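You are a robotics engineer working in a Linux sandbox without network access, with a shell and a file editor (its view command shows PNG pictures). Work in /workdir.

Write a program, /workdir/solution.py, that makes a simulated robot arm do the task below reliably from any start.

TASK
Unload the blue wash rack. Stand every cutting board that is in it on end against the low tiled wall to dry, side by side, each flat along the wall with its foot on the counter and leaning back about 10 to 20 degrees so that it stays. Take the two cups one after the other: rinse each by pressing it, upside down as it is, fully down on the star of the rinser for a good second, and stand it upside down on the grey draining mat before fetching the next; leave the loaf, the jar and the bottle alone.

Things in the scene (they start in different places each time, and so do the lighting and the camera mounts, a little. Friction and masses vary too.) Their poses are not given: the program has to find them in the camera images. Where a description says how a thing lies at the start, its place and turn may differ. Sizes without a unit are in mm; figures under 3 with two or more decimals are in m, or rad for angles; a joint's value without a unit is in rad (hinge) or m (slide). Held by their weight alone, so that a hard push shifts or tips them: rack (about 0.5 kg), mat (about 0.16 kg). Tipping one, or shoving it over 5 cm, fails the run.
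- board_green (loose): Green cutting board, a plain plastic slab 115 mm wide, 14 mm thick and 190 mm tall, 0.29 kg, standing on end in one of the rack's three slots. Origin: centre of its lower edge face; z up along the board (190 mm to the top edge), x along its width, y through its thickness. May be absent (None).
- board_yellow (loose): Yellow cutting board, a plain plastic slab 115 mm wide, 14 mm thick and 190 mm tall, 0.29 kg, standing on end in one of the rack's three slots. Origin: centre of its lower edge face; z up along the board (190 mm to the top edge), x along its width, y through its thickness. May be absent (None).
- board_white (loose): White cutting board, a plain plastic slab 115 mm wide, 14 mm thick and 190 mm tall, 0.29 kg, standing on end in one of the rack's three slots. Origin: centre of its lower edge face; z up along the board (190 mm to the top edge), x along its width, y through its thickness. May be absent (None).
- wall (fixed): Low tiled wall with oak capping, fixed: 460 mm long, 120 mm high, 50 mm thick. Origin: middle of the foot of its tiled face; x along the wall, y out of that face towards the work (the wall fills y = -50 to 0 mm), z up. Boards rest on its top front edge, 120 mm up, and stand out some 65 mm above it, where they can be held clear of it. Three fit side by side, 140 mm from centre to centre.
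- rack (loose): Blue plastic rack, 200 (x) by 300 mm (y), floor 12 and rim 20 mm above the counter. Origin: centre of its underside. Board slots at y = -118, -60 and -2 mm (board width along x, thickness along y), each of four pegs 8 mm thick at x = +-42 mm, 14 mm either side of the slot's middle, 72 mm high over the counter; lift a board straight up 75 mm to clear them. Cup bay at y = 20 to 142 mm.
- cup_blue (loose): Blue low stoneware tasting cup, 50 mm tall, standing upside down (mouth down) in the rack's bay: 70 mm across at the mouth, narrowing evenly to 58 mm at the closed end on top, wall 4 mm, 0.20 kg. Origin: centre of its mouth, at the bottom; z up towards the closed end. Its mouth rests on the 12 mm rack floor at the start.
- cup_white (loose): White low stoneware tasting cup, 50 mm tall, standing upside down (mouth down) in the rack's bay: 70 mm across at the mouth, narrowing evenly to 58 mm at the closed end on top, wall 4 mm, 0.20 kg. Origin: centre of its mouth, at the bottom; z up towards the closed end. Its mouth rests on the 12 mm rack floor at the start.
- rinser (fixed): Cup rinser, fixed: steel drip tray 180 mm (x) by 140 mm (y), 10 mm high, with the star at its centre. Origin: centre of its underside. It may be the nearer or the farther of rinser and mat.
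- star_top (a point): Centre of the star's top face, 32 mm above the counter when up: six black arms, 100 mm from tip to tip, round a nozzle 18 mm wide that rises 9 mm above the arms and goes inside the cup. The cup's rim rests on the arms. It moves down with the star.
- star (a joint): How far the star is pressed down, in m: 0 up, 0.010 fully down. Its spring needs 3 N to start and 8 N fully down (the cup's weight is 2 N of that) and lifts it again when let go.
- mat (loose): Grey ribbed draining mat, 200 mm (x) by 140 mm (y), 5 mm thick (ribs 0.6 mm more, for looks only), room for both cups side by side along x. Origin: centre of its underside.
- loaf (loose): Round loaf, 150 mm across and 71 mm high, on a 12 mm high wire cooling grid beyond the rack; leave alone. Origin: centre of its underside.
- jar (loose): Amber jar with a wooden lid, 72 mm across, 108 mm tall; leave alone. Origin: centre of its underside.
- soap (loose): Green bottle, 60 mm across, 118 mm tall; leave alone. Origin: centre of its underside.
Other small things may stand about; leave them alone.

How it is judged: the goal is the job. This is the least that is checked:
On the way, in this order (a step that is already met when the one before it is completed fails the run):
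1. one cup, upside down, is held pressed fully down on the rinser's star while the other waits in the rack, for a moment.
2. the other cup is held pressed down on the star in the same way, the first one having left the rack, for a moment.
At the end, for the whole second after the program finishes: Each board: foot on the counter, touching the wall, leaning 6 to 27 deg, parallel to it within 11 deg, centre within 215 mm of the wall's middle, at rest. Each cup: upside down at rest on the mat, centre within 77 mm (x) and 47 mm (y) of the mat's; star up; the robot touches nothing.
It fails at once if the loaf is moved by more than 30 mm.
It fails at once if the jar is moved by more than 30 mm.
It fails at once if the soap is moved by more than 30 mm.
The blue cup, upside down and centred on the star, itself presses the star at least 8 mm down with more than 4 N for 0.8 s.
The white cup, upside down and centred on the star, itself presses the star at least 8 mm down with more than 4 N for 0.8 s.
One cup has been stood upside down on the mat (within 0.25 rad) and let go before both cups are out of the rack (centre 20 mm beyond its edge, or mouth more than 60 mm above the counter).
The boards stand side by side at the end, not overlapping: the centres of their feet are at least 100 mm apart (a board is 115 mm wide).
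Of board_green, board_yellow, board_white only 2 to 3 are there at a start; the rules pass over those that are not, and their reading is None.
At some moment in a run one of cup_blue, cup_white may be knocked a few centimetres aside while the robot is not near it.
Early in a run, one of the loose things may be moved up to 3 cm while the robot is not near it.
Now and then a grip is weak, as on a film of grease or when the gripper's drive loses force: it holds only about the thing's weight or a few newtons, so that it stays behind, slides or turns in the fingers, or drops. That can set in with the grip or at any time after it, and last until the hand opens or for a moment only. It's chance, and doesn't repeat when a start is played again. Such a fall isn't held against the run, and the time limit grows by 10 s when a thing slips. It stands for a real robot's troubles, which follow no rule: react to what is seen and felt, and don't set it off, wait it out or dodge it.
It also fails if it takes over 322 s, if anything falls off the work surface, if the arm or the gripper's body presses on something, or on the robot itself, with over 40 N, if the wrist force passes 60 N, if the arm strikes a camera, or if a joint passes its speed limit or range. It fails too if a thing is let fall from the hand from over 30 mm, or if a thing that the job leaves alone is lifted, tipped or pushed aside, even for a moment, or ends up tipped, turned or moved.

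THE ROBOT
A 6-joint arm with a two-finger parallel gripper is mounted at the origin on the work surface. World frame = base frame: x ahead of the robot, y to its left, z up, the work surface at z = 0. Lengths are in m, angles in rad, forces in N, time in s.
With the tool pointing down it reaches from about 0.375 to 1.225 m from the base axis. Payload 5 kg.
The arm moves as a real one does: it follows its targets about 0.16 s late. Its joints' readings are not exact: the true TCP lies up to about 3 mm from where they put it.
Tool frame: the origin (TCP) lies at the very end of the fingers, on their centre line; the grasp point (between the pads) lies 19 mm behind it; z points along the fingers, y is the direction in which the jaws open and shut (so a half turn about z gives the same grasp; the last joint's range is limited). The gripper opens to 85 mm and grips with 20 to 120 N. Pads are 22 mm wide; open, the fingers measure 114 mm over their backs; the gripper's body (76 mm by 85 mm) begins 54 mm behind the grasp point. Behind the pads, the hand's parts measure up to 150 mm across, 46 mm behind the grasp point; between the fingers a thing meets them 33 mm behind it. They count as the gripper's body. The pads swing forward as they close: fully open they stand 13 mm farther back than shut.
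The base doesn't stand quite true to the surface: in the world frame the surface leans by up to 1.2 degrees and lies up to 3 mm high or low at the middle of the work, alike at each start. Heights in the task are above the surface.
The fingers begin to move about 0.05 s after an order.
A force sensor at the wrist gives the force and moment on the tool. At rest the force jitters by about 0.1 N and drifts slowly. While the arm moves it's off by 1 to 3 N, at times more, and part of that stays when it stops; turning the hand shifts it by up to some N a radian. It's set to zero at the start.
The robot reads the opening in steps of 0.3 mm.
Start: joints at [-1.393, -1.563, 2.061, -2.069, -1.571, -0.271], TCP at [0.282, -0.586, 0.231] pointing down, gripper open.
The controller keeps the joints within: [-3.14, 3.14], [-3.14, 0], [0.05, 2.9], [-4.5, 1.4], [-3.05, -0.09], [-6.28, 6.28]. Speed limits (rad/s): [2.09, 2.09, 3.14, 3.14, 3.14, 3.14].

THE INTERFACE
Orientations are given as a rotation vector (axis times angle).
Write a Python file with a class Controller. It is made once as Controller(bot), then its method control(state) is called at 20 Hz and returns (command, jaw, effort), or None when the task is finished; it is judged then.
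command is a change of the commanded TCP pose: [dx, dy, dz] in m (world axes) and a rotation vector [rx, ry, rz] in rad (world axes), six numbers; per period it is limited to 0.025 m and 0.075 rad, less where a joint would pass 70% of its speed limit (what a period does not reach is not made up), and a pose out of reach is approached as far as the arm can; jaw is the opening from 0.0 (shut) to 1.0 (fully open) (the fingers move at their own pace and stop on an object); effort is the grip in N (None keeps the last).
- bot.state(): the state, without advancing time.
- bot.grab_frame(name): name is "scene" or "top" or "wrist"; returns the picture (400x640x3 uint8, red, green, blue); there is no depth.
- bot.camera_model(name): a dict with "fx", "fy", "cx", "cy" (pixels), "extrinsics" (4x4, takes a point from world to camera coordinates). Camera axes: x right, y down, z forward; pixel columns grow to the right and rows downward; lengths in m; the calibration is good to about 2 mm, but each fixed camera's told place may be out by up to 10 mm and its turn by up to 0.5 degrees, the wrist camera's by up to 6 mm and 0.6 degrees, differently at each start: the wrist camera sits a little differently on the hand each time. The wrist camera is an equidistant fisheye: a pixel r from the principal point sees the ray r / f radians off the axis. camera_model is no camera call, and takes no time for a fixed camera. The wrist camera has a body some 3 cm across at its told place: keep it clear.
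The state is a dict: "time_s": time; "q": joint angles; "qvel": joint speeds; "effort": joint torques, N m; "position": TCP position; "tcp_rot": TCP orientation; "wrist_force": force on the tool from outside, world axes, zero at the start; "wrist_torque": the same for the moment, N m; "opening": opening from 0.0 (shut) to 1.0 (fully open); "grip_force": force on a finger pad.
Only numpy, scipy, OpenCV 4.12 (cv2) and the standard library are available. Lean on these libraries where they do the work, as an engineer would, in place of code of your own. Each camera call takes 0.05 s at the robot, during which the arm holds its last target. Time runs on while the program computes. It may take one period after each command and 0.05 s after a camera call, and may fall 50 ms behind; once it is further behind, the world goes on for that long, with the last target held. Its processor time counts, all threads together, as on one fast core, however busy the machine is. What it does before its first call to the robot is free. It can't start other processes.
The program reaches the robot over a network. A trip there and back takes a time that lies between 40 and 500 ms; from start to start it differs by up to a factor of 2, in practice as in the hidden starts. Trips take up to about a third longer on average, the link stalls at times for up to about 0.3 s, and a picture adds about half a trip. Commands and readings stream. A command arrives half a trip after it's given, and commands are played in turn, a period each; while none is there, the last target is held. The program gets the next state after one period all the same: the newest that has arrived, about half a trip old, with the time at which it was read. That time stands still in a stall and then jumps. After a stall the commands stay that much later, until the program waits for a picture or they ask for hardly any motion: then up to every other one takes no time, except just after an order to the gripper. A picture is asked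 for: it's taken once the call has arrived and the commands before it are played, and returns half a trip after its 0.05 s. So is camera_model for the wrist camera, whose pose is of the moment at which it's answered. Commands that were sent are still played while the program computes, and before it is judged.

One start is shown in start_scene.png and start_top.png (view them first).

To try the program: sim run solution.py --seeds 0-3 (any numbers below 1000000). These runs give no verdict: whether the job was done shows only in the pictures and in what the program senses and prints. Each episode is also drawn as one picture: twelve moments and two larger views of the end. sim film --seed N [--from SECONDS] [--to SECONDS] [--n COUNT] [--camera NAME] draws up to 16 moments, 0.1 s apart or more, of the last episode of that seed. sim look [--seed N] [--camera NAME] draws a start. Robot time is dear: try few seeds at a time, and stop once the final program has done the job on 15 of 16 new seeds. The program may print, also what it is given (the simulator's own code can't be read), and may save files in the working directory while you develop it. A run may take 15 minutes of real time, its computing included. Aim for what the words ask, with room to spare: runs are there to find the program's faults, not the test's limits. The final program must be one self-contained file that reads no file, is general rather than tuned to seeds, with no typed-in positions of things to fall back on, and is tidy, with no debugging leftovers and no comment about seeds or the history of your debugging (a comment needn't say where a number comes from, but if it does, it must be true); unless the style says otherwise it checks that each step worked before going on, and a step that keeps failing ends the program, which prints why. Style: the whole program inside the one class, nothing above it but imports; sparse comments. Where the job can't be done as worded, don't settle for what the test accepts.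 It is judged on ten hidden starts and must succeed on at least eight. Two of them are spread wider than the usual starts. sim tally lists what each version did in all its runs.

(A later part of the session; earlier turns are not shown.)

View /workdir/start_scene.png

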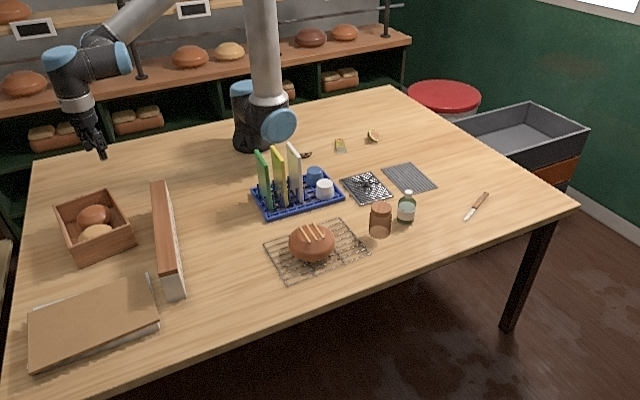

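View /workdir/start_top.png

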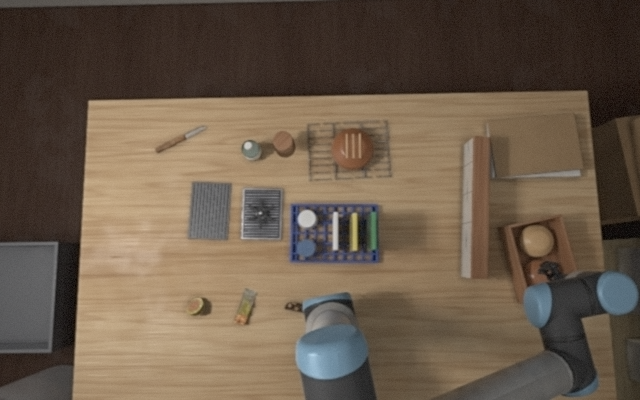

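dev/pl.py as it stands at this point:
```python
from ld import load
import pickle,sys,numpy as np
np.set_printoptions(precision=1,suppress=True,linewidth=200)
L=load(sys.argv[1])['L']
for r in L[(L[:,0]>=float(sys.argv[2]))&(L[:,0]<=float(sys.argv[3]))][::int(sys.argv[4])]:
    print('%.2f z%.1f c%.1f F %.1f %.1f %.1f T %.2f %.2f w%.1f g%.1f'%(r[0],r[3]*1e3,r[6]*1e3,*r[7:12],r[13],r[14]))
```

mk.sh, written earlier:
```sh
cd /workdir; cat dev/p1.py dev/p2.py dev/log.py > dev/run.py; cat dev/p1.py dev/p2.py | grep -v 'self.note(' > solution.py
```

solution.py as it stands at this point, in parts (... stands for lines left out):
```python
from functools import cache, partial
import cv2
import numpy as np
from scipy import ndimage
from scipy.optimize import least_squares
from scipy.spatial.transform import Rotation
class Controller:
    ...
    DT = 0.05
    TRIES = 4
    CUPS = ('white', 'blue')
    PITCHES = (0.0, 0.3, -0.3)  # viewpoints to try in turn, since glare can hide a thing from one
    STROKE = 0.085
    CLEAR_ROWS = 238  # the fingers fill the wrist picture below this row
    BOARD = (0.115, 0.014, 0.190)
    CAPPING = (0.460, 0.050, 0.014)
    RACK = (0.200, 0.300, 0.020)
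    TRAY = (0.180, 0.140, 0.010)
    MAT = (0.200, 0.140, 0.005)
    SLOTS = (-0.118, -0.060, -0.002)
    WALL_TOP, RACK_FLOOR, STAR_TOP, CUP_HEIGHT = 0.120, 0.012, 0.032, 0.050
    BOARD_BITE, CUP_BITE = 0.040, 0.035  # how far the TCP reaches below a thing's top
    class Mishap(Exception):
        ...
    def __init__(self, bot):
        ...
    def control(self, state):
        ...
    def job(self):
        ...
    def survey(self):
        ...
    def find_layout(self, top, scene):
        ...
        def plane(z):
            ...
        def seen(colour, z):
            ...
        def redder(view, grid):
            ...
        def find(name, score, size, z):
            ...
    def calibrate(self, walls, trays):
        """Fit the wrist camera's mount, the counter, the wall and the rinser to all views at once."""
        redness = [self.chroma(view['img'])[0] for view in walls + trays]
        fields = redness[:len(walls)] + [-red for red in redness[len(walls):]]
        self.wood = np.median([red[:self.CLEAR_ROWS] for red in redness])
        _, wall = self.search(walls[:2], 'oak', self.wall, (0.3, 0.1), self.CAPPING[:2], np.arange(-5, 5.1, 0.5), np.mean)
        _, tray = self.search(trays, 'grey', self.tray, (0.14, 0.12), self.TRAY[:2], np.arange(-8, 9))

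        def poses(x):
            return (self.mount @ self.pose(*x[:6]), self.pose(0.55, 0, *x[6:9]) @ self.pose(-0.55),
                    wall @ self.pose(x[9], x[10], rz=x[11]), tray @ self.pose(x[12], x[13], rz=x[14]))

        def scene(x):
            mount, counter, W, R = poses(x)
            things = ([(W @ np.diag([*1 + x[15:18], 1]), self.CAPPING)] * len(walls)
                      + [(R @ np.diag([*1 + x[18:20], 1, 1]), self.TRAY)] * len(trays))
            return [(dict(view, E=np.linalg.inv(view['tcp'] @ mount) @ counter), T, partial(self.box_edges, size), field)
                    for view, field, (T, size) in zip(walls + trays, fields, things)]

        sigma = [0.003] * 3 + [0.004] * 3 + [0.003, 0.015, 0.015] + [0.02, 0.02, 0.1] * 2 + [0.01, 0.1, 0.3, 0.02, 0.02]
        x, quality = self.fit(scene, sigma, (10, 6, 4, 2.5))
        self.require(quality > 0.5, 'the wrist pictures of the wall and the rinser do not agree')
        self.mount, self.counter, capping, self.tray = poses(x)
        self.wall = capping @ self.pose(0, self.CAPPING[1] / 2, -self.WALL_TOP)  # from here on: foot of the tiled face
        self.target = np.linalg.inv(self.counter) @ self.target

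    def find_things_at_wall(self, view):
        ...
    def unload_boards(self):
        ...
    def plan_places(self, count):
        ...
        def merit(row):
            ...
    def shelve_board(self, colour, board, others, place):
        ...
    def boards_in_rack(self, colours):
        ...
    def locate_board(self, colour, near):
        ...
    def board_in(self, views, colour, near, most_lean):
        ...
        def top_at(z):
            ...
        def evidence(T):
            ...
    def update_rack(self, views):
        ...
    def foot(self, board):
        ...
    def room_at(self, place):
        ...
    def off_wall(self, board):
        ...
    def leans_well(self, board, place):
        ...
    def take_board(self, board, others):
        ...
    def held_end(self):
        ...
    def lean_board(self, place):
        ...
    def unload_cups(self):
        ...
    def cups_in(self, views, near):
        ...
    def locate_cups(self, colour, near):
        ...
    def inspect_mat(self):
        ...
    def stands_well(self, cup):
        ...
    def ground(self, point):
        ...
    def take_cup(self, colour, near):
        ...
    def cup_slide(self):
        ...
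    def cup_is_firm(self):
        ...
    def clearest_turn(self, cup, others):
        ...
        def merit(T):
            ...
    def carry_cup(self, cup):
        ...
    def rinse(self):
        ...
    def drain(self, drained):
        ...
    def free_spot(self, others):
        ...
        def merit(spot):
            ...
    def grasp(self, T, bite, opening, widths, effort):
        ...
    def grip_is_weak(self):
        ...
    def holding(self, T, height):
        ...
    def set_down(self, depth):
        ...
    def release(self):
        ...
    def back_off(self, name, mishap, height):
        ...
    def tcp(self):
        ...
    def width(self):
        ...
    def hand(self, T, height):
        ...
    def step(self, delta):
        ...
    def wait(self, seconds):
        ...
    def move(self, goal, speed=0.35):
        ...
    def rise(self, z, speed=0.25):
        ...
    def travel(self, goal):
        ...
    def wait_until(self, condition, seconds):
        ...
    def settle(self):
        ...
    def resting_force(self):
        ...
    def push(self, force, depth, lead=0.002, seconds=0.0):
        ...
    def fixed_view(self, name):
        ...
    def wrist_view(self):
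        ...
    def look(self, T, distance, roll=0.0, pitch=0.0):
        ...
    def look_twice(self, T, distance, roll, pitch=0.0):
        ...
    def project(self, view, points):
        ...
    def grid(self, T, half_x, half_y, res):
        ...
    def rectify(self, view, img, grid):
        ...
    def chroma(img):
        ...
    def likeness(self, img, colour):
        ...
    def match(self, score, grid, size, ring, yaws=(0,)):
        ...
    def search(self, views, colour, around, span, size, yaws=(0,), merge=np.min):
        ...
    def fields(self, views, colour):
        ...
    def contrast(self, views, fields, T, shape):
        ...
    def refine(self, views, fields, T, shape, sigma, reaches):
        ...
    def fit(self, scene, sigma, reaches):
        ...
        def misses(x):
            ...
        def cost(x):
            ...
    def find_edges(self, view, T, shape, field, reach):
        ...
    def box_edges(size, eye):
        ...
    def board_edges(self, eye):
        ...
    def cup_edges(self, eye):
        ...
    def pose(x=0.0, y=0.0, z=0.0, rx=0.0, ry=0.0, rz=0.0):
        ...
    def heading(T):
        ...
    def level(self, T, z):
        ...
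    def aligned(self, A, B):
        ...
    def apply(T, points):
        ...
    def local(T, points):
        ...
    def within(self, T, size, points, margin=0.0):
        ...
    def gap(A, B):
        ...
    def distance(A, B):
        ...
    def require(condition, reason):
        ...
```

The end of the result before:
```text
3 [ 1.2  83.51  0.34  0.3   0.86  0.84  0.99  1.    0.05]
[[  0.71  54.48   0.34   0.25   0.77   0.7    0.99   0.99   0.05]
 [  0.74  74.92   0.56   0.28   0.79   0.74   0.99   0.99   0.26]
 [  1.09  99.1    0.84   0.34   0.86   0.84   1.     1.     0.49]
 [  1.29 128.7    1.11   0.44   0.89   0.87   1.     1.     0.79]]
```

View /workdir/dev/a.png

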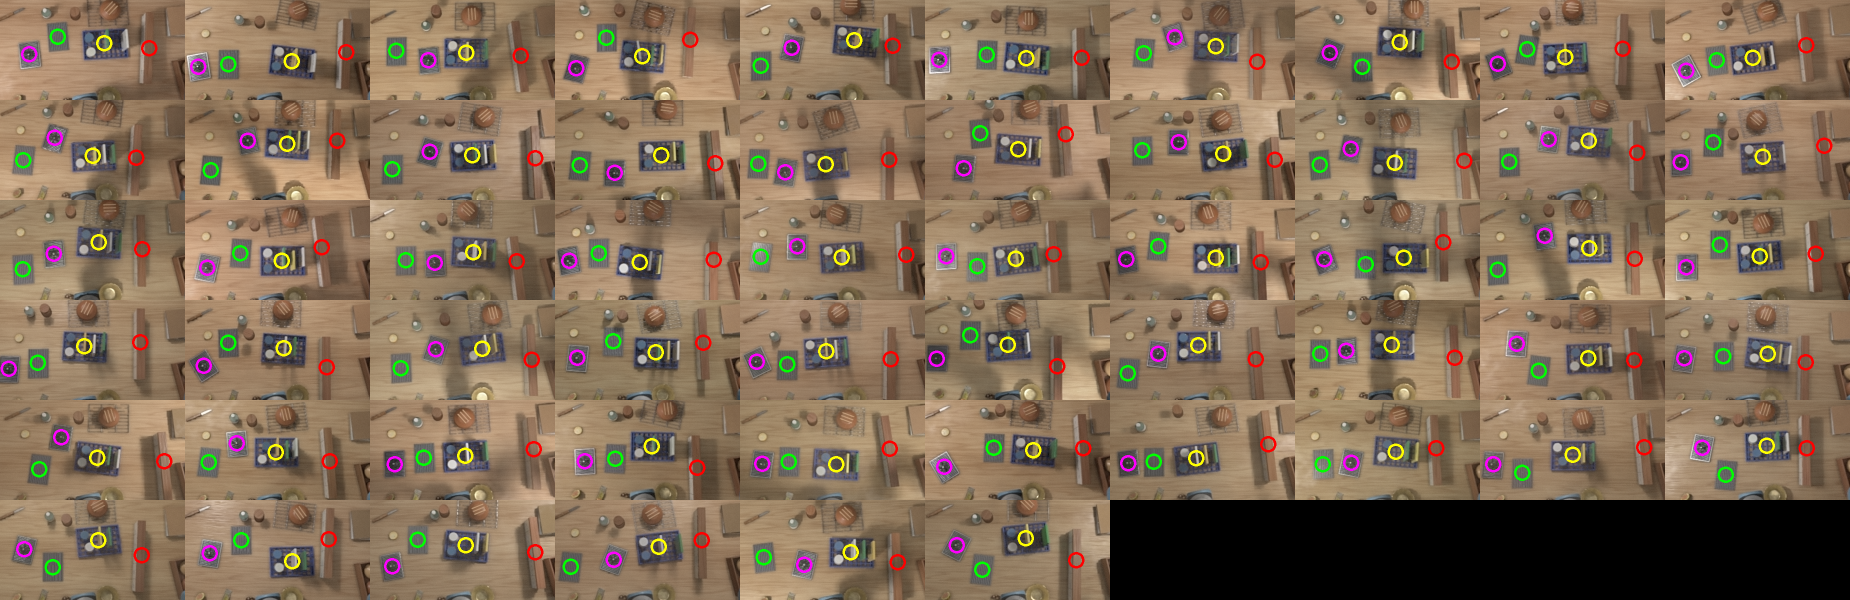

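```bash
cd /workdir; sed -i "s/self.wall, (0.3, 0.1)/self.wall, (0.34, 0.1)/" dev/p1.py; sh dev/mk.sh; time sim run dev/run.py --seeds 4,16,110,127,135,143,144,149 > dev/o1.txt; grep -vE "grip 0.0(13|61)|room (0.1|1.0)|crowded False|printed|other 0|on mat \[ ?-?4[6-9]" dev/o1.txt | cut -c1-130
```

```text
seed 4: ran (176.02 s, 5.17 s of it while the program computed)
  peaks (forces smoothed over 0.04 s; joint_speed as a share of its limit): {'wrist_N': 24.19, 'joint_speed': 0.46}
    id 639519
    21.4 cal [ 1.   1.9 -2.3  0.4 -1.1  1.4] [  2.    9.2 -13.2] 0.9504
    32.9 lifted 0.022555605 [ 1.5 -0.8 -2.5] 59.5703
    45.2 set down after 39.9487
    50.3 placed [3.1 0.5 1.7] [15.3  0. ] 0.7526
    60.7 lifted 0.0701562 [ 1.9 -0.8 -2.2] 58.7008
    73.1 set down after 40.7924
    78.4 placed [-0.3 -3.2 -2.8] [12.7 -0. ] 0.6546
    88.1 lifted 0.018560782 [ 2.1 -0.9 -2.3] 58.7532
    101.0 set down after 41.8857
    106.1 placed [2.7 0.9 0.8] [15.8 -0.1] 0.7216
    115.6 cup white 0.6209 1.2676
    130.9 star 1.6163 10.4867 23.283 0.0012
    137.6 set down after 9.5192
    146.7 cup blue -2.1169 3.407
    161.8 star 0.7836 10.2966 23.3438 0.0012
    169.1 set down after 10.6603
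    Done: the boards lean on the wall and the rinsed cups stand on the mat.
seed 16: ran (209.39 s, 6.1 s of it while the program computed)
  peaks (forces smoothed over 0.04 s; joint_speed as a share of its limit): {'wrist_N': 38.37, 'joint_speed': 0.47}
    id 683424
    22.1 cal [ 0.8 -2.3 -0.8  2.8 -3.   0.7] [  4.5   7.  -10.3] 0.9433
    33.9 lifted 0.055237636 [ 1.4  1.5 -2.7] 58.833
    34.9 room 0.3018
    48.0 set down after 42.5349
    53.4 placed [ 1.8 -1.1 -2.4] [17.2 -0.6] 0.6307
    69.7 lifted 0.0034624403 [-0.6  0.2 -2.3] 58.9684
    70.7 room 0.3095
    83.6 set down after 41.5678
    89.0 placed [-0.4 -0.4 -1.9] [16.5  0.1] 0.8464
    106.7 cup white 0.299 0.2041
    white cup: slid in the fingers
    116.8 MISHAP
    126.8 cup white 0.8447 0.4313
    white cup: nothing firm was felt below it
    138.3 MISHAP
    148.4 cup white 0.746 0.237
    162.2 star 0.6748 10.3213 20.5964 0.0
    169.2 set down after 12.7646
    178.6 cup blue -1.1558 0.9014
    194.0 star 2.6669 10.2919 20.5714 0.0012
    201.8 set down after 11.5433
    Done: the boards lean on the wall and the rinsed cups stand on the mat.
seed 110: ran (180.37 s, 5.36 s of it while the program computed)
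  peaks (forces smoothed over 0.04 s; joint_speed as a share of its limit): {'wrist_N': 24.69, 'joint_speed': 0.53}
    id 818948
    18.6 cal [-0.9 -3.3  0.1 -4.   0.9  2.1] [  2.3   8.9 -12.9] 0.9293
    29.2 lifted 0.027558655 [ 0.3  2.9 -2.7] 58.9206
    41.2 set down after 42.0484
    46.2 placed [ 0.6 -2.  -0.1] [14.7  1.5] 0.6495
    55.9 lifted 0.011819482 [ 0.3  3.  -3.1] 59.7112
    56.7 room 0.2167
    67.1 set down after 41.2585
    72.1 placed [-0.1  0.2  0.3] [15.2  0.2] 0.8222
    81.4 lifted 0.03503211 [ 0.3  2.7 -3.2] 59.4997
    82.2 room 0.2219
    92.9 set down after 40.4474
    98.1 placed [-2.6  2.2  1. ] [15.9  0.1] 0.7964
    109.3 cup white 0.7485 0.4406
    114.2 set down after 0.171
    white cup: slid in the fingers
    115.6 MISHAP
    125.3 cup white 0.8888 0.6815
    138.5 star 0.714 10.318 23.7746 0.0012
    144.4 set down after 10.679
    153.8 cup blue -1.2593 2.8986
    166.9 star 1.3463 10.225 25.0262 0.0
    173.7 set down after 10.4305
    Done: the boards lean on the wall and the rinsed cups stand on the mat.
seed 127: ran (152.17 s, 4.23 s of it while the program computed)
  peaks (forces smoothed over 0.04 s; joint_speed as a share of its limit): {'wrist_N': 27.06, 'joint_speed': 0.46}
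    id 403285
    21.0 cal [ 1.4 -1.  -2.8 -4.3  5.3  1.4] [  3.4   9.6 -13.3] 0.9604
    32.2 lifted 0.013560353 [-0.6 -1.1 -2.7] 58.9319
    33.1 room 0.2209
    44.2 set down after 41.2578
    49.3 placed [ 0.9 -0.5 -0.5] [15.7  0.5] 0.8067
    59.5 lifted 0.013778924 [-0.7 -1.3 -2.8] 59.7232
    60.4 room 0.2218
    71.5 set down after 40.4599
    76.5 placed [-0.8 -1.1 -0.6] [14.6  0.3] 0.8325
    93.1 cup white -0.8522 0.5786
    108.1 star 0.9445 10.1154 23.3468 0.0012
    114.3 set down after 10.174
    123.3 cup blue -2.7463 0.4406
    138.5 star 1.6464 10.3144 22.6235 0.0012
    145.3 set down after 10.2792
    Done: the boards lean on the wall and the rinsed cups stand on the mat.
seed 135: ran (173.57 s, 5.22 s of it while the program computed)
  peaks (forces smoothed over 0.04 s; joint_speed as a share of its limit): {'wrist_N': 30.47, 'joint_speed': 0.48}
    id 355279
    20.8 cal [ 1.3  2.6 -4.6  5.8  3.   2.2] [  3.1   7.7 -11.7] 0.8445
    32.4 lifted 0.02791144 [-0.2 -1.3 -2.5] 59.7343
    33.2 room 0.0775
    44.0 set down after 40.4748
    49.2 placed [ 2.2 -0.3 -1.1] [13.5 -0.2] 0.6314
    59.3 lifted 0.0023651123 [-0.1 -1.  -3.2] 59.2727
    60.2 room 0.0794
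    71.3 set down after 41.3524
    76.5 placed [ 0.9 -0.7  0.1] [14.9  1.2] 0.6521
    86.0 lifted 0.035726964 [-0.2 -1.2 -3.1] 59.0428
    86.9 room 0.0889
    98.9 set down after 42.5048
    104.3 placed [ 1.3 -1.3 -2.9] [15.7 -0.4] 0.7448
    113.5 cup white -0.1797 1.0242
    128.9 star 1.8305 10.5091 23.9557 0.0
    135.3 set down after 10.1835
    144.3 cup blue -2.7695 1.2547
    159.4 star 2.0434 9.7089 20.6715 0.0012
    166.6 set down after 9.8935
    Done: the boards lean on the wall and the rinsed cups stand on the mat.
seed 143: ran (169.87 s, 5.22 s of it while the program computed)
  peaks (forces smoothed over 0.04 s; joint_speed as a share of its limit): {'wrist_N': 26.77, 'joint_speed': 0.49}
    id 527300
    21.9 cal [-0.6  0.5 -4.1  2.7 -0.3  3. ] [  3.7   9.6 -14.4] 0.9242
    33.1 lifted 0.014934778 [-0.8  0.3 -2.7] 59.4582
    45.9 set down after 41.6742
    51.3 placed [ 2.3 -1.1 -0.4] [15.1  0. ] 0.6881
    white board: slipped out of the fingers
    61.7 MISHAP
    66.6 placed [-58.8 207.6   9.2] [ 0.5 -6.3] 0.7139
    72.6 lifted 0.009940729 [-0.6  0.4 -3.1] 59.6341
    85.1 set down after 41.0065
    90.5 placed [ 0.5 -0.9 -0.4] [15.3 -0.1] 0.8634
    107.5 cup white 0.3222 0.1732
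    123.5 star 0.3202 10.4318 27.8897 0.0012
    130.2 set down after 10.4243
    139.6 cup blue -2.6526 0.9027
    155.3 star 1.0209 10.5281 27.3109 0.0012
    162.6 set down after 10.2727
    Done: the boards lean on the wall and the rinsed cups stand on the mat.
seed 144: ran (173.36 s, 4.64 s of it while the program computed)
  peaks (forces smoothed over 0.04 s; joint_speed as a share of its limit): {'wrist_N': 29.72, 'joint_speed': 0.52}
    id 764252
    20.4 cal [ 1.   3.4 -3.8 -4.2 -2.9 -1.8] [  2.6   9.8 -13.3] 0.9674
    31.3 lifted 0.037787925 [-2.   0.2 -2.7] 59.6735
    32.2 room 0.2322
    43.3 set down after 40.5936
    48.4 placed [ 2.1  0.8 -0.1] [15.1  0.1] 0.6314
    58.9 lifted 0.08169238 [-1.9  0.3 -2.5] 59.7874
    59.8 room 0.216
    71.9 set down after 41.2838
    77.1 placed [ 0.3  0.7 -1.1] [17.8  0. ] 0.5556
    94.8 cup white -0.3737 1.633
    109.0 star -0.2096 9.8104 29.6729 0.0
    115.0 set down after 10.2144
    124.5 cup blue -4.2107 1.3372
    128.1 grip 0.0633 5.0461 [-1.1  0.8  1.5]
    blue cup: nothing firm was felt below it
    134.9 MISHAP
    145.2 cup blue -4.2698 2.6522
    159.5 star 1.0045 10.3944 28.2152 0.0012
    166.2 set down after 10.136
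    Done: the boards lean on the wall and the rinsed cups stand on the mat.
seed 149: ran (163.29 s, 4.71 s of it while the program computed)
  peaks (forces smoothed over 0.04 s; joint_speed as a share of its limit): {'wrist_N': 27.91, 'joint_speed': 0.53}
    id 554304
    21.2 cal [ 1.5 -1.5  0.1 -0.4  0.7  0.7] [  3.2   9.6 -13.6] 0.931
    32.9 lifted 0.00079537835 [-0.2  2.6 -2.3] 58.3943
    46.3 set down after 41.1764
    51.7 placed [-0.2  1.3  0. ] [16.2  0.1] 0.817
    62.2 lifted 0.04476317 [-0.1  2.2 -2.6] 59.5818
    76.0 set down after 41.423
    81.8 placed [ 0.7 -0.5  1.1] [14.8 -0.2] 0.7088
    101.0 cup white 1.1201 1.2039
    116.9 star 1.6285 10.3388 24.9168 0.0012
    123.4 set down after 9.7696
    133.5 cup blue 0.1327 0.8435
    148.5 star 0.5527 9.7213 23.5617 0.0012
    156.1 set down after 10.7232
    Done: the boards lean on the wall and the rinsed cups stand on the mat.
seed 4 drawn, picture: /workdir/pics/film_84_4.png
seed 16 drawn, picture: /workdir/pics/film_84_16.png
seed 110 drawn, picture: /workdir/pics/film_84_110.png
seed 127 drawn, picture: /workdir/pics/film_84_127.png
seed 135 drawn, picture: /workdir/pics/film_84_135.png
seed 143 drawn, picture: /workdir/pics/film_84_143.png
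seed 144 drawn, picture: /workdir/pics/film_84_144.png
seed 149 drawn, picture: /workdir/pics/film_84_149.png
8 run

real	13m14.828s
user	0m0.044s
sys	0m0.012s
```

View /workdir/pics/film_84_135.png

```bash
cd /workdir; python3 dev/pl.py 683424 128.5 139.5 8; python3 dev/pl.py 764252 127.5 135.5 12; cat solution.py | sed -n 1,480p
```

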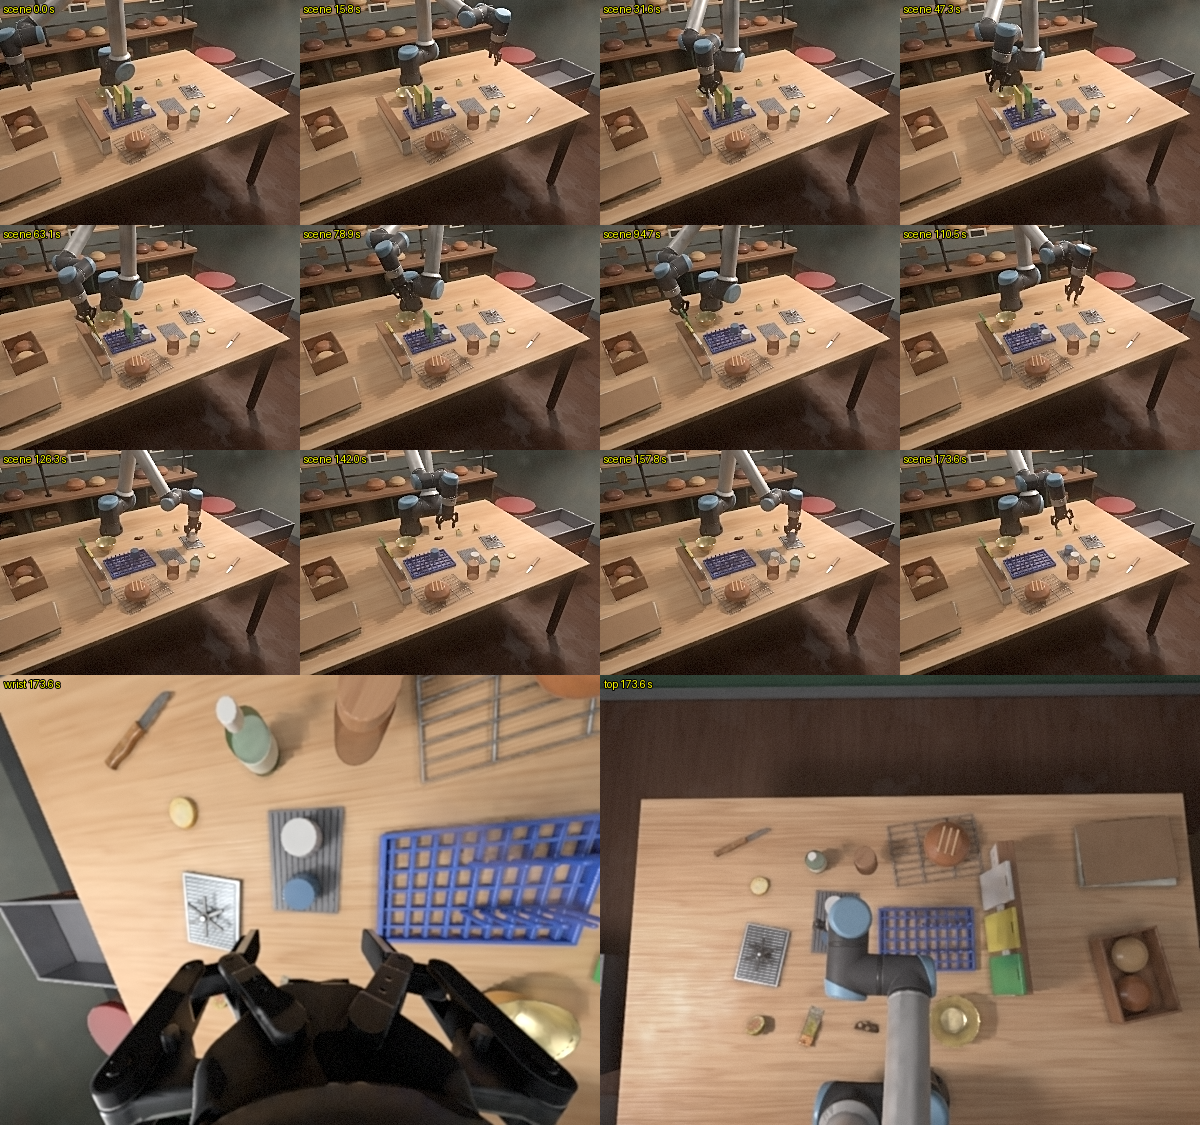

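```text
128.51 z103.6 c75.0 F 1.4 0.8 0.4 T 0.01 -0.02 w85.1 g0.0
128.92 z78.0 c49.8 F 1.6 0.8 -0.2 T 0.04 -0.03 w85.1 g0.0
129.30 z53.3 c47.0 F 1.3 1.0 0.5 T 0.03 -0.03 w85.1 g0.0
129.71 z47.1 c47.0 F 1.3 1.0 0.2 T 0.02 -0.01 w85.1 g0.0
130.11 z47.1 c47.0 F 0.9 0.7 1.3 T -0.12 0.09 w61.8 g28.9
130.47 z47.3 c50.9 F 1.3 1.0 3.5 T 0.05 -0.03 w61.8 g10.0
130.92 z49.6 c62.0 F 1.2 1.3 1.1 T 0.09 -0.06 w61.8 g9.8
131.31 z62.0 c62.0 F 1.7 1.0 1.6 T 0.04 -0.07 w59.0 g10.3
131.69 z62.2 c60.3 F 1.7 1.1 1.5 T 0.08 -0.09 w59.0 g10.3
132.12 z60.8 c58.8 F 1.6 1.0 2.1 T 0.04 -0.04 w59.0 g10.4
132.51 z59.3 c57.3 F 1.2 1.0 3.1 T -0.04 0.01 w59.0 g10.4
132.91 z57.8 c55.8 F 0.9 0.8 3.7 T -0.05 0.01 w59.0 g10.8
133.31 z56.4 c54.4 F 1.2 0.6 3.5 T -0.07 -0.02 w59.3 g10.2
133.71 z54.9 c52.9 F 1.5 0.7 3.6 T -0.03 -0.03 w59.9 g10.3
134.12 z53.5 c51.5 F 1.6 0.8 3.6 T -0.06 -0.05 w60.1 g10.2
134.51 z52.0 c50.0 F 1.4 0.9 3.5 T -0.03 -0.02 w60.4 g10.3
134.91 z50.6 c48.6 F 1.4 0.9 3.6 T -0.01 -0.02 w60.7 g10.3
135.32 z49.1 c47.3 F 1.3 0.9 3.8 T -0.01 -0.03 w61.0 g10.3
135.70 z47.9 c45.9 F 1.4 0.8 3.7 T -0.03 -0.03 w61.3 g10.3
136.11 z46.4 c44.4 F 1.3 1.0 3.7 T 0.01 -0.02 w61.8 g10.3
136.48 z45.0 c43.0 F 1.4 0.8 3.8 T 0.01 -0.02 w62.1 g10.3
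136.91 z43.5 c41.5 F 1.3 0.9 3.7 T 0.03 -0.02 w62.4 g10.3
137.27 z42.3 c40.3 F 1.5 1.0 3.6 T 0.02 -0.02 w62.7 g10.3
137.71 z40.7 c38.7 F 1.4 1.1 3.6 T 0.03 -0.03 w63.0 g10.3
138.11 z39.2 c37.2 F 1.4 1.2 3.7 T 0.05 -0.04 w63.3 g10.3
138.47 z37.9 c37.0 F 1.3 1.1 3.6 T 0.04 -0.02 w63.5 g10.3
138.91 z37.0 c46.3 F 1.3 1.1 0.2 T 0.01 -0.02 w85.1 g0.0
139.30 z37.2 c87.6 F 1.5 1.2 -0.1 T 0.03 -0.03 w85.1 g0.0
127.51 z27.0 c27.0 F -1.5 0.6 -0.1 T -0.00 0.06 w85.1 g0.0
128.12 z27.1 c30.9 F -1.1 0.9 1.5 T 0.13 -0.05 w63.3 g5.1
128.72 z39.9 c42.0 F -1.3 0.2 0.9 T -0.12 0.10 w60.4 g5.0
129.32 z42.1 c40.1 F -1.5 0.5 1.0 T -0.00 0.05 w59.9 g5.1
129.90 z39.7 c37.7 F -1.3 0.6 1.5 T 0.05 0.04 w60.4 g4.9
130.53 z37.0 c35.0 F -1.4 1.0 1.6 T 0.14 0.03 w61.0 g5.0
131.12 z34.5 c32.5 F -1.3 0.7 1.6 T 0.13 0.03 w61.6 g5.0
131.72 z31.9 c29.9 F -1.4 0.9 1.5 T 0.15 0.04 w62.1 g5.1
132.31 z29.5 c27.5 F -1.1 1.0 1.5 T 0.14 0.04 w62.7 g5.0
132.93 z26.8 c24.8 F -1.5 1.2 1.7 T 0.14 0.02 w63.3 g5.1
133.53 z24.3 c22.3 F -1.3 0.9 1.7 T 0.15 0.02 w63.8 g5.0
134.12 z21.8 c19.8 F -1.4 1.0 1.5 T 0.15 0.03 w64.4 g4.9
134.70 z19.3 c17.3 F -1.3 1.1 1.7 T 0.15 0.03 w65.2 g4.9
135.30 z16.9 c17.4 F -1.5 0.4 -0.0 T -0.01 0.08 w83.1 g0.0
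from functools import cache, partial

import cv2
import numpy as np
from scipy import ndimage
from scipy.optimize import least_squares
from scipy.spatial.transform import Rotation


class Controller:
    """Unloads the wash rack. The job is a generator that yields one command per period.

    Poses are 4x4 matrices in the counter's frame; a thing's pose is the centre of its top face.
    """

    DT = 0.05
    TRIES = 4
    CUPS = ('white', 'blue')
    PITCHES = (0.0, 0.3, -0.3)  # viewpoints to try in turn, since glare can hide a thing from one
    STROKE = 0.085
    CLEAR_ROWS = 238  # the fingers fill the wrist picture below this row
    BOARD = (0.115, 0.014, 0.190)
    CAPPING = (0.460, 0.050, 0.014)
    RACK = (0.200, 0.300, 0.020)
    TRAY = (0.180, 0.140, 0.010)
    MAT = (0.200, 0.140, 0.005)
    SLOTS = (-0.118, -0.060, -0.002)
    WALL_TOP, RACK_FLOOR, STAR_TOP, CUP_HEIGHT = 0.120, 0.012, 0.032, 0.050
    BOARD_BITE, CUP_BITE = 0.040, 0.035  # how far the TCP reaches below a thing's top

    class Mishap(Exception):
        """A step went wrong in a way that a fresh look and another try may mend."""

    def __init__(self, bot):
        cv2.setNumThreads(1)
        self.bot = bot
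        self.jaw, self.effort = 1.0, 40.0
        self.counter = np.eye(4)
        self.held = None
        self.steps = self.job()

    def control(self, state):
        self.state = state
        try:
            step = next(self.steps)
        except StopIteration:
            return None
        except RuntimeError as reason:
            print('Stopped:', reason)
            return None
        return (step.reshape(2, 3) @ self.counter[:3, :3].T).ravel(), self.jaw, self.effort

    def job(self):
        self.target = self.tcp()
        yield from self.survey()
        yield from self.unload_boards()
        yield from self.unload_cups()
        print('Done: the boards lean on the wall and the rinsed cups stand on the mat.')

    # Survey

    def survey(self):
        top, scene = self.fixed_view('top'), self.fixed_view('scene')
        self.lens = self.bot.camera_model('wrist')
        self.mount = np.linalg.inv(self.lens['extrinsics'] @ self.target)
        self.find_layout(top, scene)
        yield from self.rise(0.29)
        walls, trays = [], []
        for yaw, tilt in ((-1.4, (0, -0.25)), (-1.4, (0, 0.2)), (0, (-0.25, 0))):
            walls.append((yield from self.look(self.wall @ self.pose(rz=yaw), 0.19, *tilt)))
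        for yaw, tilt in ((0, (0.3, 0)), (1.4, (0.2, 0)), (0, (-0.3, -0.2)), (-1.4, (0, 0))):
            trays.append((yield from self.look(self.pose(*self.tray[:3, 3], rz=yaw), 0.27, *tilt)))
        self.calibrate(walls, trays)
        self.find_things_at_wall(walls[0])

    def find_layout(self, top, scene):
        """Rough poses from the fixed cameras."""
        def plane(z):
            return self.grid(self.pose(0.65, 0, z), 0.45, 0.9, 0.005)

        def seen(colour, z):
            return self.rectify(top, self.likeness(top['img'], colour), plane(z))

        def redder(view, grid):
            tint = np.clip(self.rectify(view, self.chroma(view['img'])[0], grid) * 500, 0, 255).astype('uint8')
            return (tint.astype('f') - cv2.medianBlur(tint, 41)) / 40

        def find(name, score, size, z):
            value, T = self.match(score, plane(z), size[:2], 0.02, np.arange(-90, 90, 3))
            self.require(value > 0.25, f'the {name} is not to be seen')
            return T

        low = plane(0.01)
        red, blue = (self.rectify(top, tint, low) for tint in self.chroma(top['img']))
        light = self.rectify(top, top['img'][..., 1], low)
        self.wood = np.median(red)
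        on_counter = ndimage.binary_erosion(cv2.medianBlur(light, 61) > 0.5 * np.median(light), iterations=8)
        solid = ndimage.grey_closing(np.clip((blue - 0.02) / 0.1, 0, 2), 19)
        self.rack = find('rack', (solid + seen('grey', 0.01)) / 2, self.RACK, self.RACK[2])
        known = self.within(self.rack, self.RACK, low, 0.01)
        _, white_cup = self.match(seen('grey', 0.01) * light * known, low, 0.065, 0.015)
        if self.local(self.rack, white_cup[:3, 3])[1] < 0:
            self.rack = self.rack @ self.pose(rz=np.pi)

        inwards = (self.rack[:3, 3] - low) * (1, 1, 0)
        face = plane(0.05) + self.CAPPING[1] / 2 * inwards / (np.linalg.norm(inwards, axis=2, keepdims=True) + 1e-6)
        cues = [redder(top, plane(self.WALL_TOP)), redder(scene, plane(self.WALL_TOP)), -redder(top, face)]  # oak over tiles
        score = np.clip(cues, 0, 1).sum(0) / 2 * on_counter * ~known
        self.wall = find('wall', score, self.CAPPING, self.WALL_TOP)
        if self.local(self.wall, self.rack[:3, 3])[1] < 0:
            self.wall = self.wall @ self.pose(rz=np.pi)

        plates = []
        for _ in range(2):
            T = find('rinser or the mat', seen('grey', 0.01) * ~known, np.add(self.MAT, self.TRAY) / 2, 0.01)
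            known |= self.within(T, self.MAT, low, 0.015)
            middle, whole = (light[self.within(T, size, low)] for size in ((0.06, 0.06), (0.16, 0.12)))
            plates.append((np.percentile(middle, 25) / np.percentile(whole, 75), T))
        (_, self.tray), (_, self.mat) = sorted(plates, key=lambda plate: plate[0])  # the star is dark

        other = (np.maximum(seen('oak', 0.06), seen('grey', 0.06)) > 0.9) & ~ndimage.binary_dilation(known, iterations=3)
        self.clutter = low[ndimage.binary_opening(other, np.ones((7, 7))) & on_counter]

    def calibrate(self, walls, trays):
        """Fit the wrist camera's mount, the counter, the wall and the rinser to all views at once."""
        redness = [self.chroma(view['img'])[0] for view in walls + trays]
        fields = redness[:len(walls)] + [-red for red in redness[len(walls):]]
        self.wood = np.median([red[:self.CLEAR_ROWS] for red in redness])
        _, wall = self.search(walls[:2], 'oak', self.wall, (0.34, 0.1), self.CAPPING[:2], np.arange(-5, 5.1, 0.5), np.mean)
        _, tray = self.search(trays, 'grey', self.tray, (0.14, 0.12), self.TRAY[:2], np.arange(-8, 9))

        def poses(x):
            return (self.mount @ self.pose(*x[:6]), self.pose(0.55, 0, *x[6:9]) @ self.pose(-0.55),
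                    wall @ self.pose(x[9], x[10], rz=x[11]), tray @ self.pose(x[12], x[13], rz=x[14]))

        def scene(x):
            mount, counter, W, R = poses(x)
            things = ([(W @ np.diag([*1 + x[15:18], 1]), self.CAPPING)] * len(walls)
                      + [(R @ np.diag([*1 + x[18:20], 1, 1]), self.TRAY)] * len(trays))
            return [(dict(view, E=np.linalg.inv(view['tcp'] @ mount) @ counter), T, partial(self.box_edges, size), field)
                    for view, field, (T, size) in zip(walls + trays, fields, things)]

        sigma = [0.003] * 3 + [0.004] * 3 + [0.003, 0.015, 0.015] + [0.02, 0.02, 0.1] * 2 + [0.01, 0.1, 0.3, 0.02, 0.02]
        x, quality = self.fit(scene, sigma, (10, 6, 4, 2.5))
        self.require(quality > 0.5, 'the wrist pictures of the wall and the rinser do not agree')
        self.mount, self.counter, capping, self.tray = poses(x)
        self.wall = capping @ self.pose(0, self.CAPPING[1] / 2, -self.WALL_TOP)  # from here on: foot of the tiled face
        self.target = np.linalg.inv(self.counter) @ self.target

    def find_things_at_wall(self, view):
        """Low things, such as the cooling grid's wires, that stand where a board's foot might go."""
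        view = dict(view, E=np.linalg.inv(view['tcp'] @ self.mount) @ self.counter)
        strip = self.grid(self.wall @ self.pose(0, 0.045, 0.012), 0.25, 0.025, 0.001)
        red, blue = self.chroma(view['img'])
        greyness = ndimage.gaussian_filter(self.rectify(view, blue - red, strip), 1)
        self.at_wall = strip[greyness - ndimage.grey_opening(greyness, 15) > 0.13]

    # Boards

    def unload_boards(self):
        colours = ['green', 'yellow', 'white']
        waiting = yield from self.boards_in_rack(colours)
        self.require(waiting, 'no board is to be seen in the rack')
        places = self.plan_places(len(waiting))
        while waiting:
            colour = min(waiting, key=lambda c: self.off_wall(waiting[c])[0])
            yield from self.shelve_board(colour, waiting.pop(colour), waiting.values(), places.pop(0))
            colours.remove(colour)
            if colours:
                waiting = yield from self.boards_in_rack(colours)

    def plan_places(self, count):
        """Three places side by side along the wall, the first `count` of them as roomy and as near as can be."""
        def merit(row):
            return sum(min(self.room_at(x), 0.052) - 0.001 * abs(x - rack_x) for x in row[:count]) - 0.01 * abs(row[1])

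        rack_x = self.local(self.wall, self.rack[:3, 3])[0]
        return max(([x - pitch, x, x + pitch] for x in np.linspace(-0.04, 0.04, 9) for pitch in (-0.132, 0.132)), key=merit)

    def shelve_board(self, colour, board, others, place):
        if not self.aligned(board, self.rack):
            board = yield from self.locate_board(colour, board)
        for _ in range(self.TRIES):
            try:
                yield from self.take_board(board, others)
                yield from self.lean_board(place)
                near = self.wall @ self.pose(place, -0.01)
            except self.Mishap as mishap:
                near = yield from self.back_off(f'{colour} board', mishap, 0.27)
            board = yield from self.locate_board(colour, near)
            if self.leans_well(board, place):
                return
        raise RuntimeError(f'the {colour} board could not be stood against the wall')

    def boards_in_rack(self, colours):
        for pitch in self.PITCHES[:2]:
            over = self.level(self.rack @ self.pose(y=self.SLOTS[1]), self.RACK_FLOOR + self.BOARD[2])
            views = yield from self.look_twice(over, 0.09, 0.28, pitch)
            self.update_rack(views)
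            found = {colour: self.board_in(views, colour, over, 0.1) for colour in colours}
            found = {c: T for c, T in found.items() if T is not None and self.within(self.rack, self.RACK, self.foot(T))}
            if found:
                break
        return found

    def locate_board(self, colour, near):
        for pitch in self.PITCHES:
            views = yield from self.look_twice(self.level(near, 0.19), 0.1, 0.32, pitch)
            board = self.board_in(views, colour, near, 0.66)
            if board is not None:
                if self.aligned(board, near):
                    return board
                near = board
        raise RuntimeError(f'the {colour} board is not standing where it can be gripped')

    def board_in(self, views, colour, near, most_lean):
        """A board standing on its foot: each lean sets the top face's height, and the outline picks among them."""
        @cache
        def top_at(z):
            return self.search(views, colour, self.level(rough, z), (0.11, 0.06), self.BOARD[:2], np.arange(-15, 16, 3))

        def evidence(T):
            face = self.grid(T @ self.pose(z=-0.1, rx=np.pi / 2), 0.05, 0.085, 0.003)
            see_through = np.mean([self.rectify(view, blue, face) for view, blue in zip(views, rack)])
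            return self.contrast(views, fields, T, self.board_edges) - 800 * see_through

        around = self.pose(*near[:2, 3], self.BOARD[2] * np.cos(most_lean / 2) + 0.008, rz=self.heading(self.wall))
        _, rough = self.search(views, colour, around, (0.16, 0.19), self.BOARD[:2], np.arange(-90, 90, 4))
        guesses = []
        for lean in np.arange(-most_lean, most_lean + 0.01, 0.02):
            for ground in (0.0, self.RACK_FLOOR):
                value, top = top_at(0.004 * round((ground + self.BOARD[2] * np.cos(lean)) / 0.004))
                T = top @ self.pose(rx=lean)
                if value > 0.3 and self.ground(self.foot(T)) == ground and self.off_wall(T)[0] > -0.007:
                    guesses.append((value, T))
        if not guesses:
            return None
        fields, rack = self.fields(views, colour), [self.likeness(view['img'], 'rack') for view in views]
        value, board = max(guesses, key=lambda guess: evidence(guess[1]))
        quality, board = self.refine(views, fields, board, self.board_edges, (0.003, 0.003, 0.0005, 0.02, 0.003, 0.03), (3, 2))
        return board if quality + value > 1.0 else None

    def update_rack(self, views):
        grid = self.grid(self.rack, 0.18, 0.23, 0.002)
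        blue = np.max([self.rectify(view, self.likeness(view['img'], 'rack'), grid) for view in views], 0)
        value, T = self.match(ndimage.grey_closing(blue, 21), grid, self.RACK[:2], 0.01, np.arange(-20, 21))
        if value > 0.4:
            self.rack = T

    def foot(self, board):
        return self.apply(board, (0, 0, -self.BOARD[2]))

    def room_at(self, place):
        """Free counter in front of the wall, across one board's width."""
        rim = self.apply(self.rack, self.box_edges(self.RACK, (0, 0, 1))[0])
        x, y, _ = self.local(self.wall, np.vstack([rim, self.at_wall])).T
        return y[abs(x - place) < 0.063].min(initial=1.0)

    def off_wall(self, board):
        """The gap from a board's back to the wall's top edge, and the length of board above that edge."""
        above = (board[2, 3] - self.WALL_TOP) / board[2, 2]
        return self.local(self.wall, self.apply(board, (0, 0, -above)))[1] - self.BOARD[1] / 2 / board[2, 2], above

    def leans_well(self, board, place):
        x, _, _, lean, _, yaw = self.gap(np.eye(4), np.linalg.inv(self.wall) @ board)
        return (abs(x - place) < 0.018 and abs(self.off_wall(board)[0]) < 0.009 and self.ground(self.foot(board)) == 0
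                and 8.5 < np.degrees(lean) < 22 and abs(np.degrees(yaw)) < 6)

    def take_board(self, board, others):
        in_slot = abs(self.local(self.rack, board[:3, 3])[1] - np.array(self.SLOTS)).min() < 0.008
        if board[2, 2] > np.cos(0.14 if in_slot else 0.085):
            board = self.level(board, self.ground(board[:3, 3]) + self.BOARD[2])
        bite = self.BOARD_BITE
        gap, free = self.off_wall(board)
        if gap < 0.03:
            bite = np.clip(free - 0.04 * np.tan(np.arccos(board[2, 2])) - 0.008, 0.012, bite)
        tops = [self.local(board, self.apply(T, (x, 0, 0))) for T in others for x in np.linspace(-0.058, 0.058, 13)]
        spacing = min([abs(y) for x, y, _ in tops if abs(x) < 0.025], default=1)
        opening = np.clip(spacing - self.BOARD[1], 0.026, 0.044)
        yield from self.grasp(board, bite, opening, widths=(0.010, 0.019), effort=60)
        start, before = self.target, self.held_end()
        yield from self.move(self.pose(z=0.042) @ start)
        yield from self.settle()
        change = abs(self.held_end() - before).max()
        if change > 0.2 or self.grip_is_weak():
            yield from self.set_down(0.055)
            raise self.Mishap('slid in the fingers')
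        yield from self.move(self.pose(z=0.1) @ start, 0.2)

    def held_end(self):
        """Tint at the far end of the held board's top edge: the background shows there once it has slid."""
        top = self.target @ self.held['pose']
        patch = self.grid(top @ self.pose(-0.048), 0.004, 0.003, 0.001)
        view = self.wrist_view()
        return np.array([self.rectify(view, tint, patch).mean() for tint in self.chroma(view['img'])])

    def lean_board(self, place):
        out = np.clip(self.room_at(place) - self.BOARD[1] - 0.006, 0.023, 0.031)
        lean = np.arctan2(out - 0.005, self.WALL_TOP)  # stops just short of the wall and settles on it when let go
        board = self.wall @ self.pose(place, out, rx=lean) @ self.pose(0, self.BOARD[1] / 2, self.BOARD[2])
        yield from self.move(self.holding(board, 0.105), 0.3)
        yield from self.move(self.holding(board, 0.042), 0.2)
        yield from self.set_down(0.06)

    # Cups

    def unload_cups(self):
        near = dict.fromkeys(self.CUPS, self.rack @ self.pose(y=0.08))
        tries = dict.fromkeys(self.CUPS, 0)
        rinsed = set()
        while True:
            drained = yield from self.inspect_mat()
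            near.update(drained)
            todo = [c for c in self.CUPS if not (c in rinsed and c in drained and self.stands_well(drained[c]))]
            if not todo:
                return
            colour = todo[0]
            tries[colour] += 1
            self.require(tries[colour] <= self.TRIES, f'the {colour} cup could not be rinsed and stood on the mat')
            drained.pop(colour, None)
            try:
                yield from self.take_cup(colour, near[colour])
                if colour not in rinsed:
                    yield from self.rinse()
                    rinsed.add(colour)
                yield from self.drain(drained)
                near[colour] = self.mat
            except self.Mishap as mishap:
                near[colour] = yield from self.back_off(f'{colour} cup', mishap, 0.17)

    def cups_in(self, views, near):
        rough = {colour: self.search(views, colour, self.level(near, 0.06), (0.16, 0.18), 0.06, merge=np.mean)
                 for colour in self.CUPS}
        cups = {}
        for colour, (value, T) in sorted(rough.items(), key=lambda item: -item[1][0]):
            if value > 0.3 and all(self.distance(T, other) > 0.05 for other in cups.values()):
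                T = self.level(T, self.ground(T[:3, 3]) + self.CUP_HEIGHT)
                quality, T = self.refine(views, self.fields(views, colour), T, self.cup_edges,
                                         (0.01, 0.01, 0.002, 0.03, 0.03, 0.001), (5, 3, 2))
                if quality > 0.5:
                    cups[colour] = T
        return cups

    def locate_cups(self, colour, near):
        for pitch in self.PITCHES:
            views = yield from self.look_twice(self.level(near, 0.06), 0.14, 0.22, pitch)
            cups = self.cups_in(views, near)
            if colour in cups:
                return cups
        raise RuntimeError(f'the {colour} cup is not standing upside down where it can be gripped')

    def inspect_mat(self):
        views = yield from self.look_twice(self.level(self.mat, self.CUP_HEIGHT), 0.16, 0.2)
        value, self.mat = self.search(views, 'grey', self.level(self.mat, self.MAT[2]), (0.17, 0.14), self.MAT[:2],
                                      np.arange(-24, 25, 2))
        self.require(value > 0.3, 'the mat is not where it was')
        return {colour: T for colour, T in self.cups_in(views, self.mat).items() if self.within(self.mat, self.MAT, T[:3, 3], 0.03)}

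    def stands_well(self, cup):
        x, y, z = self.local(self.mat, cup[:3, 3])
        return abs(x) < 0.067 and abs(y) < 0.037 and abs(z - self.CUP_HEIGHT) < 0.012 and cup[2, 2] > 0.97

    def ground(self, point):
        """Height of whatever a thing would stand on at this point."""
        for T, size, height in ((self.rack, self.RACK, self.RACK_FLOOR), (self.mat, self.MAT, self.MAT[2]),
                                (self.tray, (0.06, 0.06), self.STAR_TOP), (self.tray, self.TRAY, self.TRAY[2])):
            if self.within(T, size, point):
                return height
        return 0.0

    def take_cup(self, colour, near):
        cups = yield from self.locate_cups(colour, near)
        cup = cups.pop(colour)
        top = self.ground(cup[:3, 3]) + self.CUP_HEIGHT
        if cup[2, 2] > 0.99 and abs(cup[2, 3] - top) < 0.012:
            cup = self.level(cup, top)
        cup = self.clearest_turn(cup, cups.values())
        yield from self.grasp(cup, self.CUP_BITE, self.STROKE, widths=(0.054, 0.073), effort=40)
        yield from self.move(self.pose(z=0.015) @ self.target)
        yield from self.settle()
        if not self.cup_is_firm():
            yield from self.set_down(0.025)
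            raise self.Mishap('slid in the fingers')

    def cup_slide(self):
        """How far the cup has slid down: the jaws follow its taper."""
        return (self.held['width'] - self.width()) / 0.24

    def cup_is_firm(self):
        return abs(self.cup_slide()) < 0.005 and not self.grip_is_weak()

    def clearest_turn(self, cup, others):
        """The cup's pose, turned so that the open fingers keep clear of pegs, clutter and the other cup."""
        pegs = [(x, y + side, 0) for x in (-0.042, 0.042) for y in self.SLOTS for side in (-0.014, 0.014)]
        obstacles = [(self.apply(self.rack, pegs), 0.004), (self.clutter, 0.02)] + [(T[None, :3, 3], 0.035) for T in others]

        def merit(T):
            flat = self.level(T, 0)
            gaps = [np.linalg.norm(np.maximum(abs(self.local(flat, points)[:, :2]) - (0.015, 0.06), 0), axis=1).min(initial=1) - r
                    for points, r in obstacles]
            return min(*gaps, 0.015) + 0.004 * flat[0, 0]

        ahead = cup @ self.pose(rz=-self.heading(cup))
        return max((ahead @ self.pose(rz=yaw) for yaw in np.radians(np.arange(-90, 91, 5))), key=merit)

    def carry_cup(self, cup):
        """Bring the held cup above the pose `cup`, as low as the things on the way allow."""
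        path = np.linspace(self.target[:2, 3], cup[:2, 3], 30)
        crowded = (np.linalg.norm(self.clutter[:, None, :2] - path, axis=2) < 0.055).any()
        above = self.holding(self.level(cup, self.CUP_HEIGHT), 0.14 if crowded else 0.08)
        yield from self.rise(above[2, 3])
        yield from self.move(above, 0.3)

    def rinse(self):
        cup = self.clearest_turn(self.level(self.tray, self.STAR_TOP + self.CUP_HEIGHT), [])
        yield from self.carry_cup(cup)
        yield from self.move(self.holding(cup, 0.026), 0.15)
        rest = yield from self.resting_force()
        yield from self.push(rest + 2.5, 0.045, lead=0.0045)
        star_up = self.tcp()[2, 3]
        try:
            if not self.cup_is_firm():
                raise self.Mishap('slid in the fingers')
            yield from self.push(rest + 11.0, 0.014, lead=0.0014, seconds=1.5)
            if not (0.005 < star_up - self.tcp()[2, 3] and self.cup_is_firm()):
                raise self.Mishap('did not take the star all the way down')
        except self.Mishap:
            yield from self.rise(star_up, 0.04)
            raise

    def drain(self, drained):
        cup = self.free_spot(drained.values())
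        yield from self.carry_cup(cup)
        for colour, other in drained.items():
            yield from self.settle()
            value, T = self.search([self.wrist_view()], colour, self.level(other, cup[2, 3]), (0.1, 0.1), 0.06)
            if value > 0.4 and self.distance(other, T) > 0.008:
                cup = self.free_spot([T])
                yield from self.carry_cup(cup)
        yield from self.move(self.holding(cup, 0.038), 0.15)
        yield from self.settle()
        if self.cup_is_firm():
            yield from self.move(self.holding(cup, 0.012), 0.1)
        yield from self.set_down(0.055)

    def free_spot(self, others):
        """A place on the mat clear of the other cup and of clutter; the first cup goes to the far end."""
        def merit(spot):
            T = self.mat @ self.pose(*spot)
            apart = min([self.distance(T, other) for other in others], default=1)
            clear = np.linalg.norm(self.clutter[:, :2] - T[:2, 3], axis=1).min(initial=0.085)
            return 5 * min(apart, 0.092) + 2 * clear - np.hypot(abs(spot[0]) - 0.048, spot[1])

        along = np.linspace(-0.06, 0.06, 21) if others else (0.042, 0.048)
        spot = max(((x, y) for x in along for y in np.linspace(-0.028, 0.028, 9)), key=merit)
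        return self.clearest_turn(self.mat @ self.pose(*spot, self.CUP_HEIGHT), others)

    # Holding

    def grasp(self, T, bite, opening, widths, effort):
        self.jaw = self.open_jaw = opening / self.STROKE
        yield from self.travel(self.hand(T, 0.025))
        yield from self.move(self.hand(T, -bite), 0.08)
        yield from self.settle()
        if np.linalg.norm(self.state['wrist_force']) > 15:
            raise self.Mishap('the fingers met something on the way in')
        self.jaw, self.effort = 0.0, 25.0
        yield from self.wait(0.4)
        self.effort = effort
        yield from self.wait_until(lambda: self.state['grip_force'] > 1 or self.width() < widths[0], 1.5)
        yield from self.wait(0.4)
        if not widths[0] < self.width() < widths[1]:
            raise self.Mishap('the fingers missed it')
        self.held = dict(pose=np.linalg.inv(self.target) @ T, width=self.width(), least=widths[0])

    def grip_is_weak(self):
        return self.state['grip_force'] < 0.4 * self.effort

    def holding(self, T, height):
        """The tool pose that holds the thing the given height above the pose T."""
```

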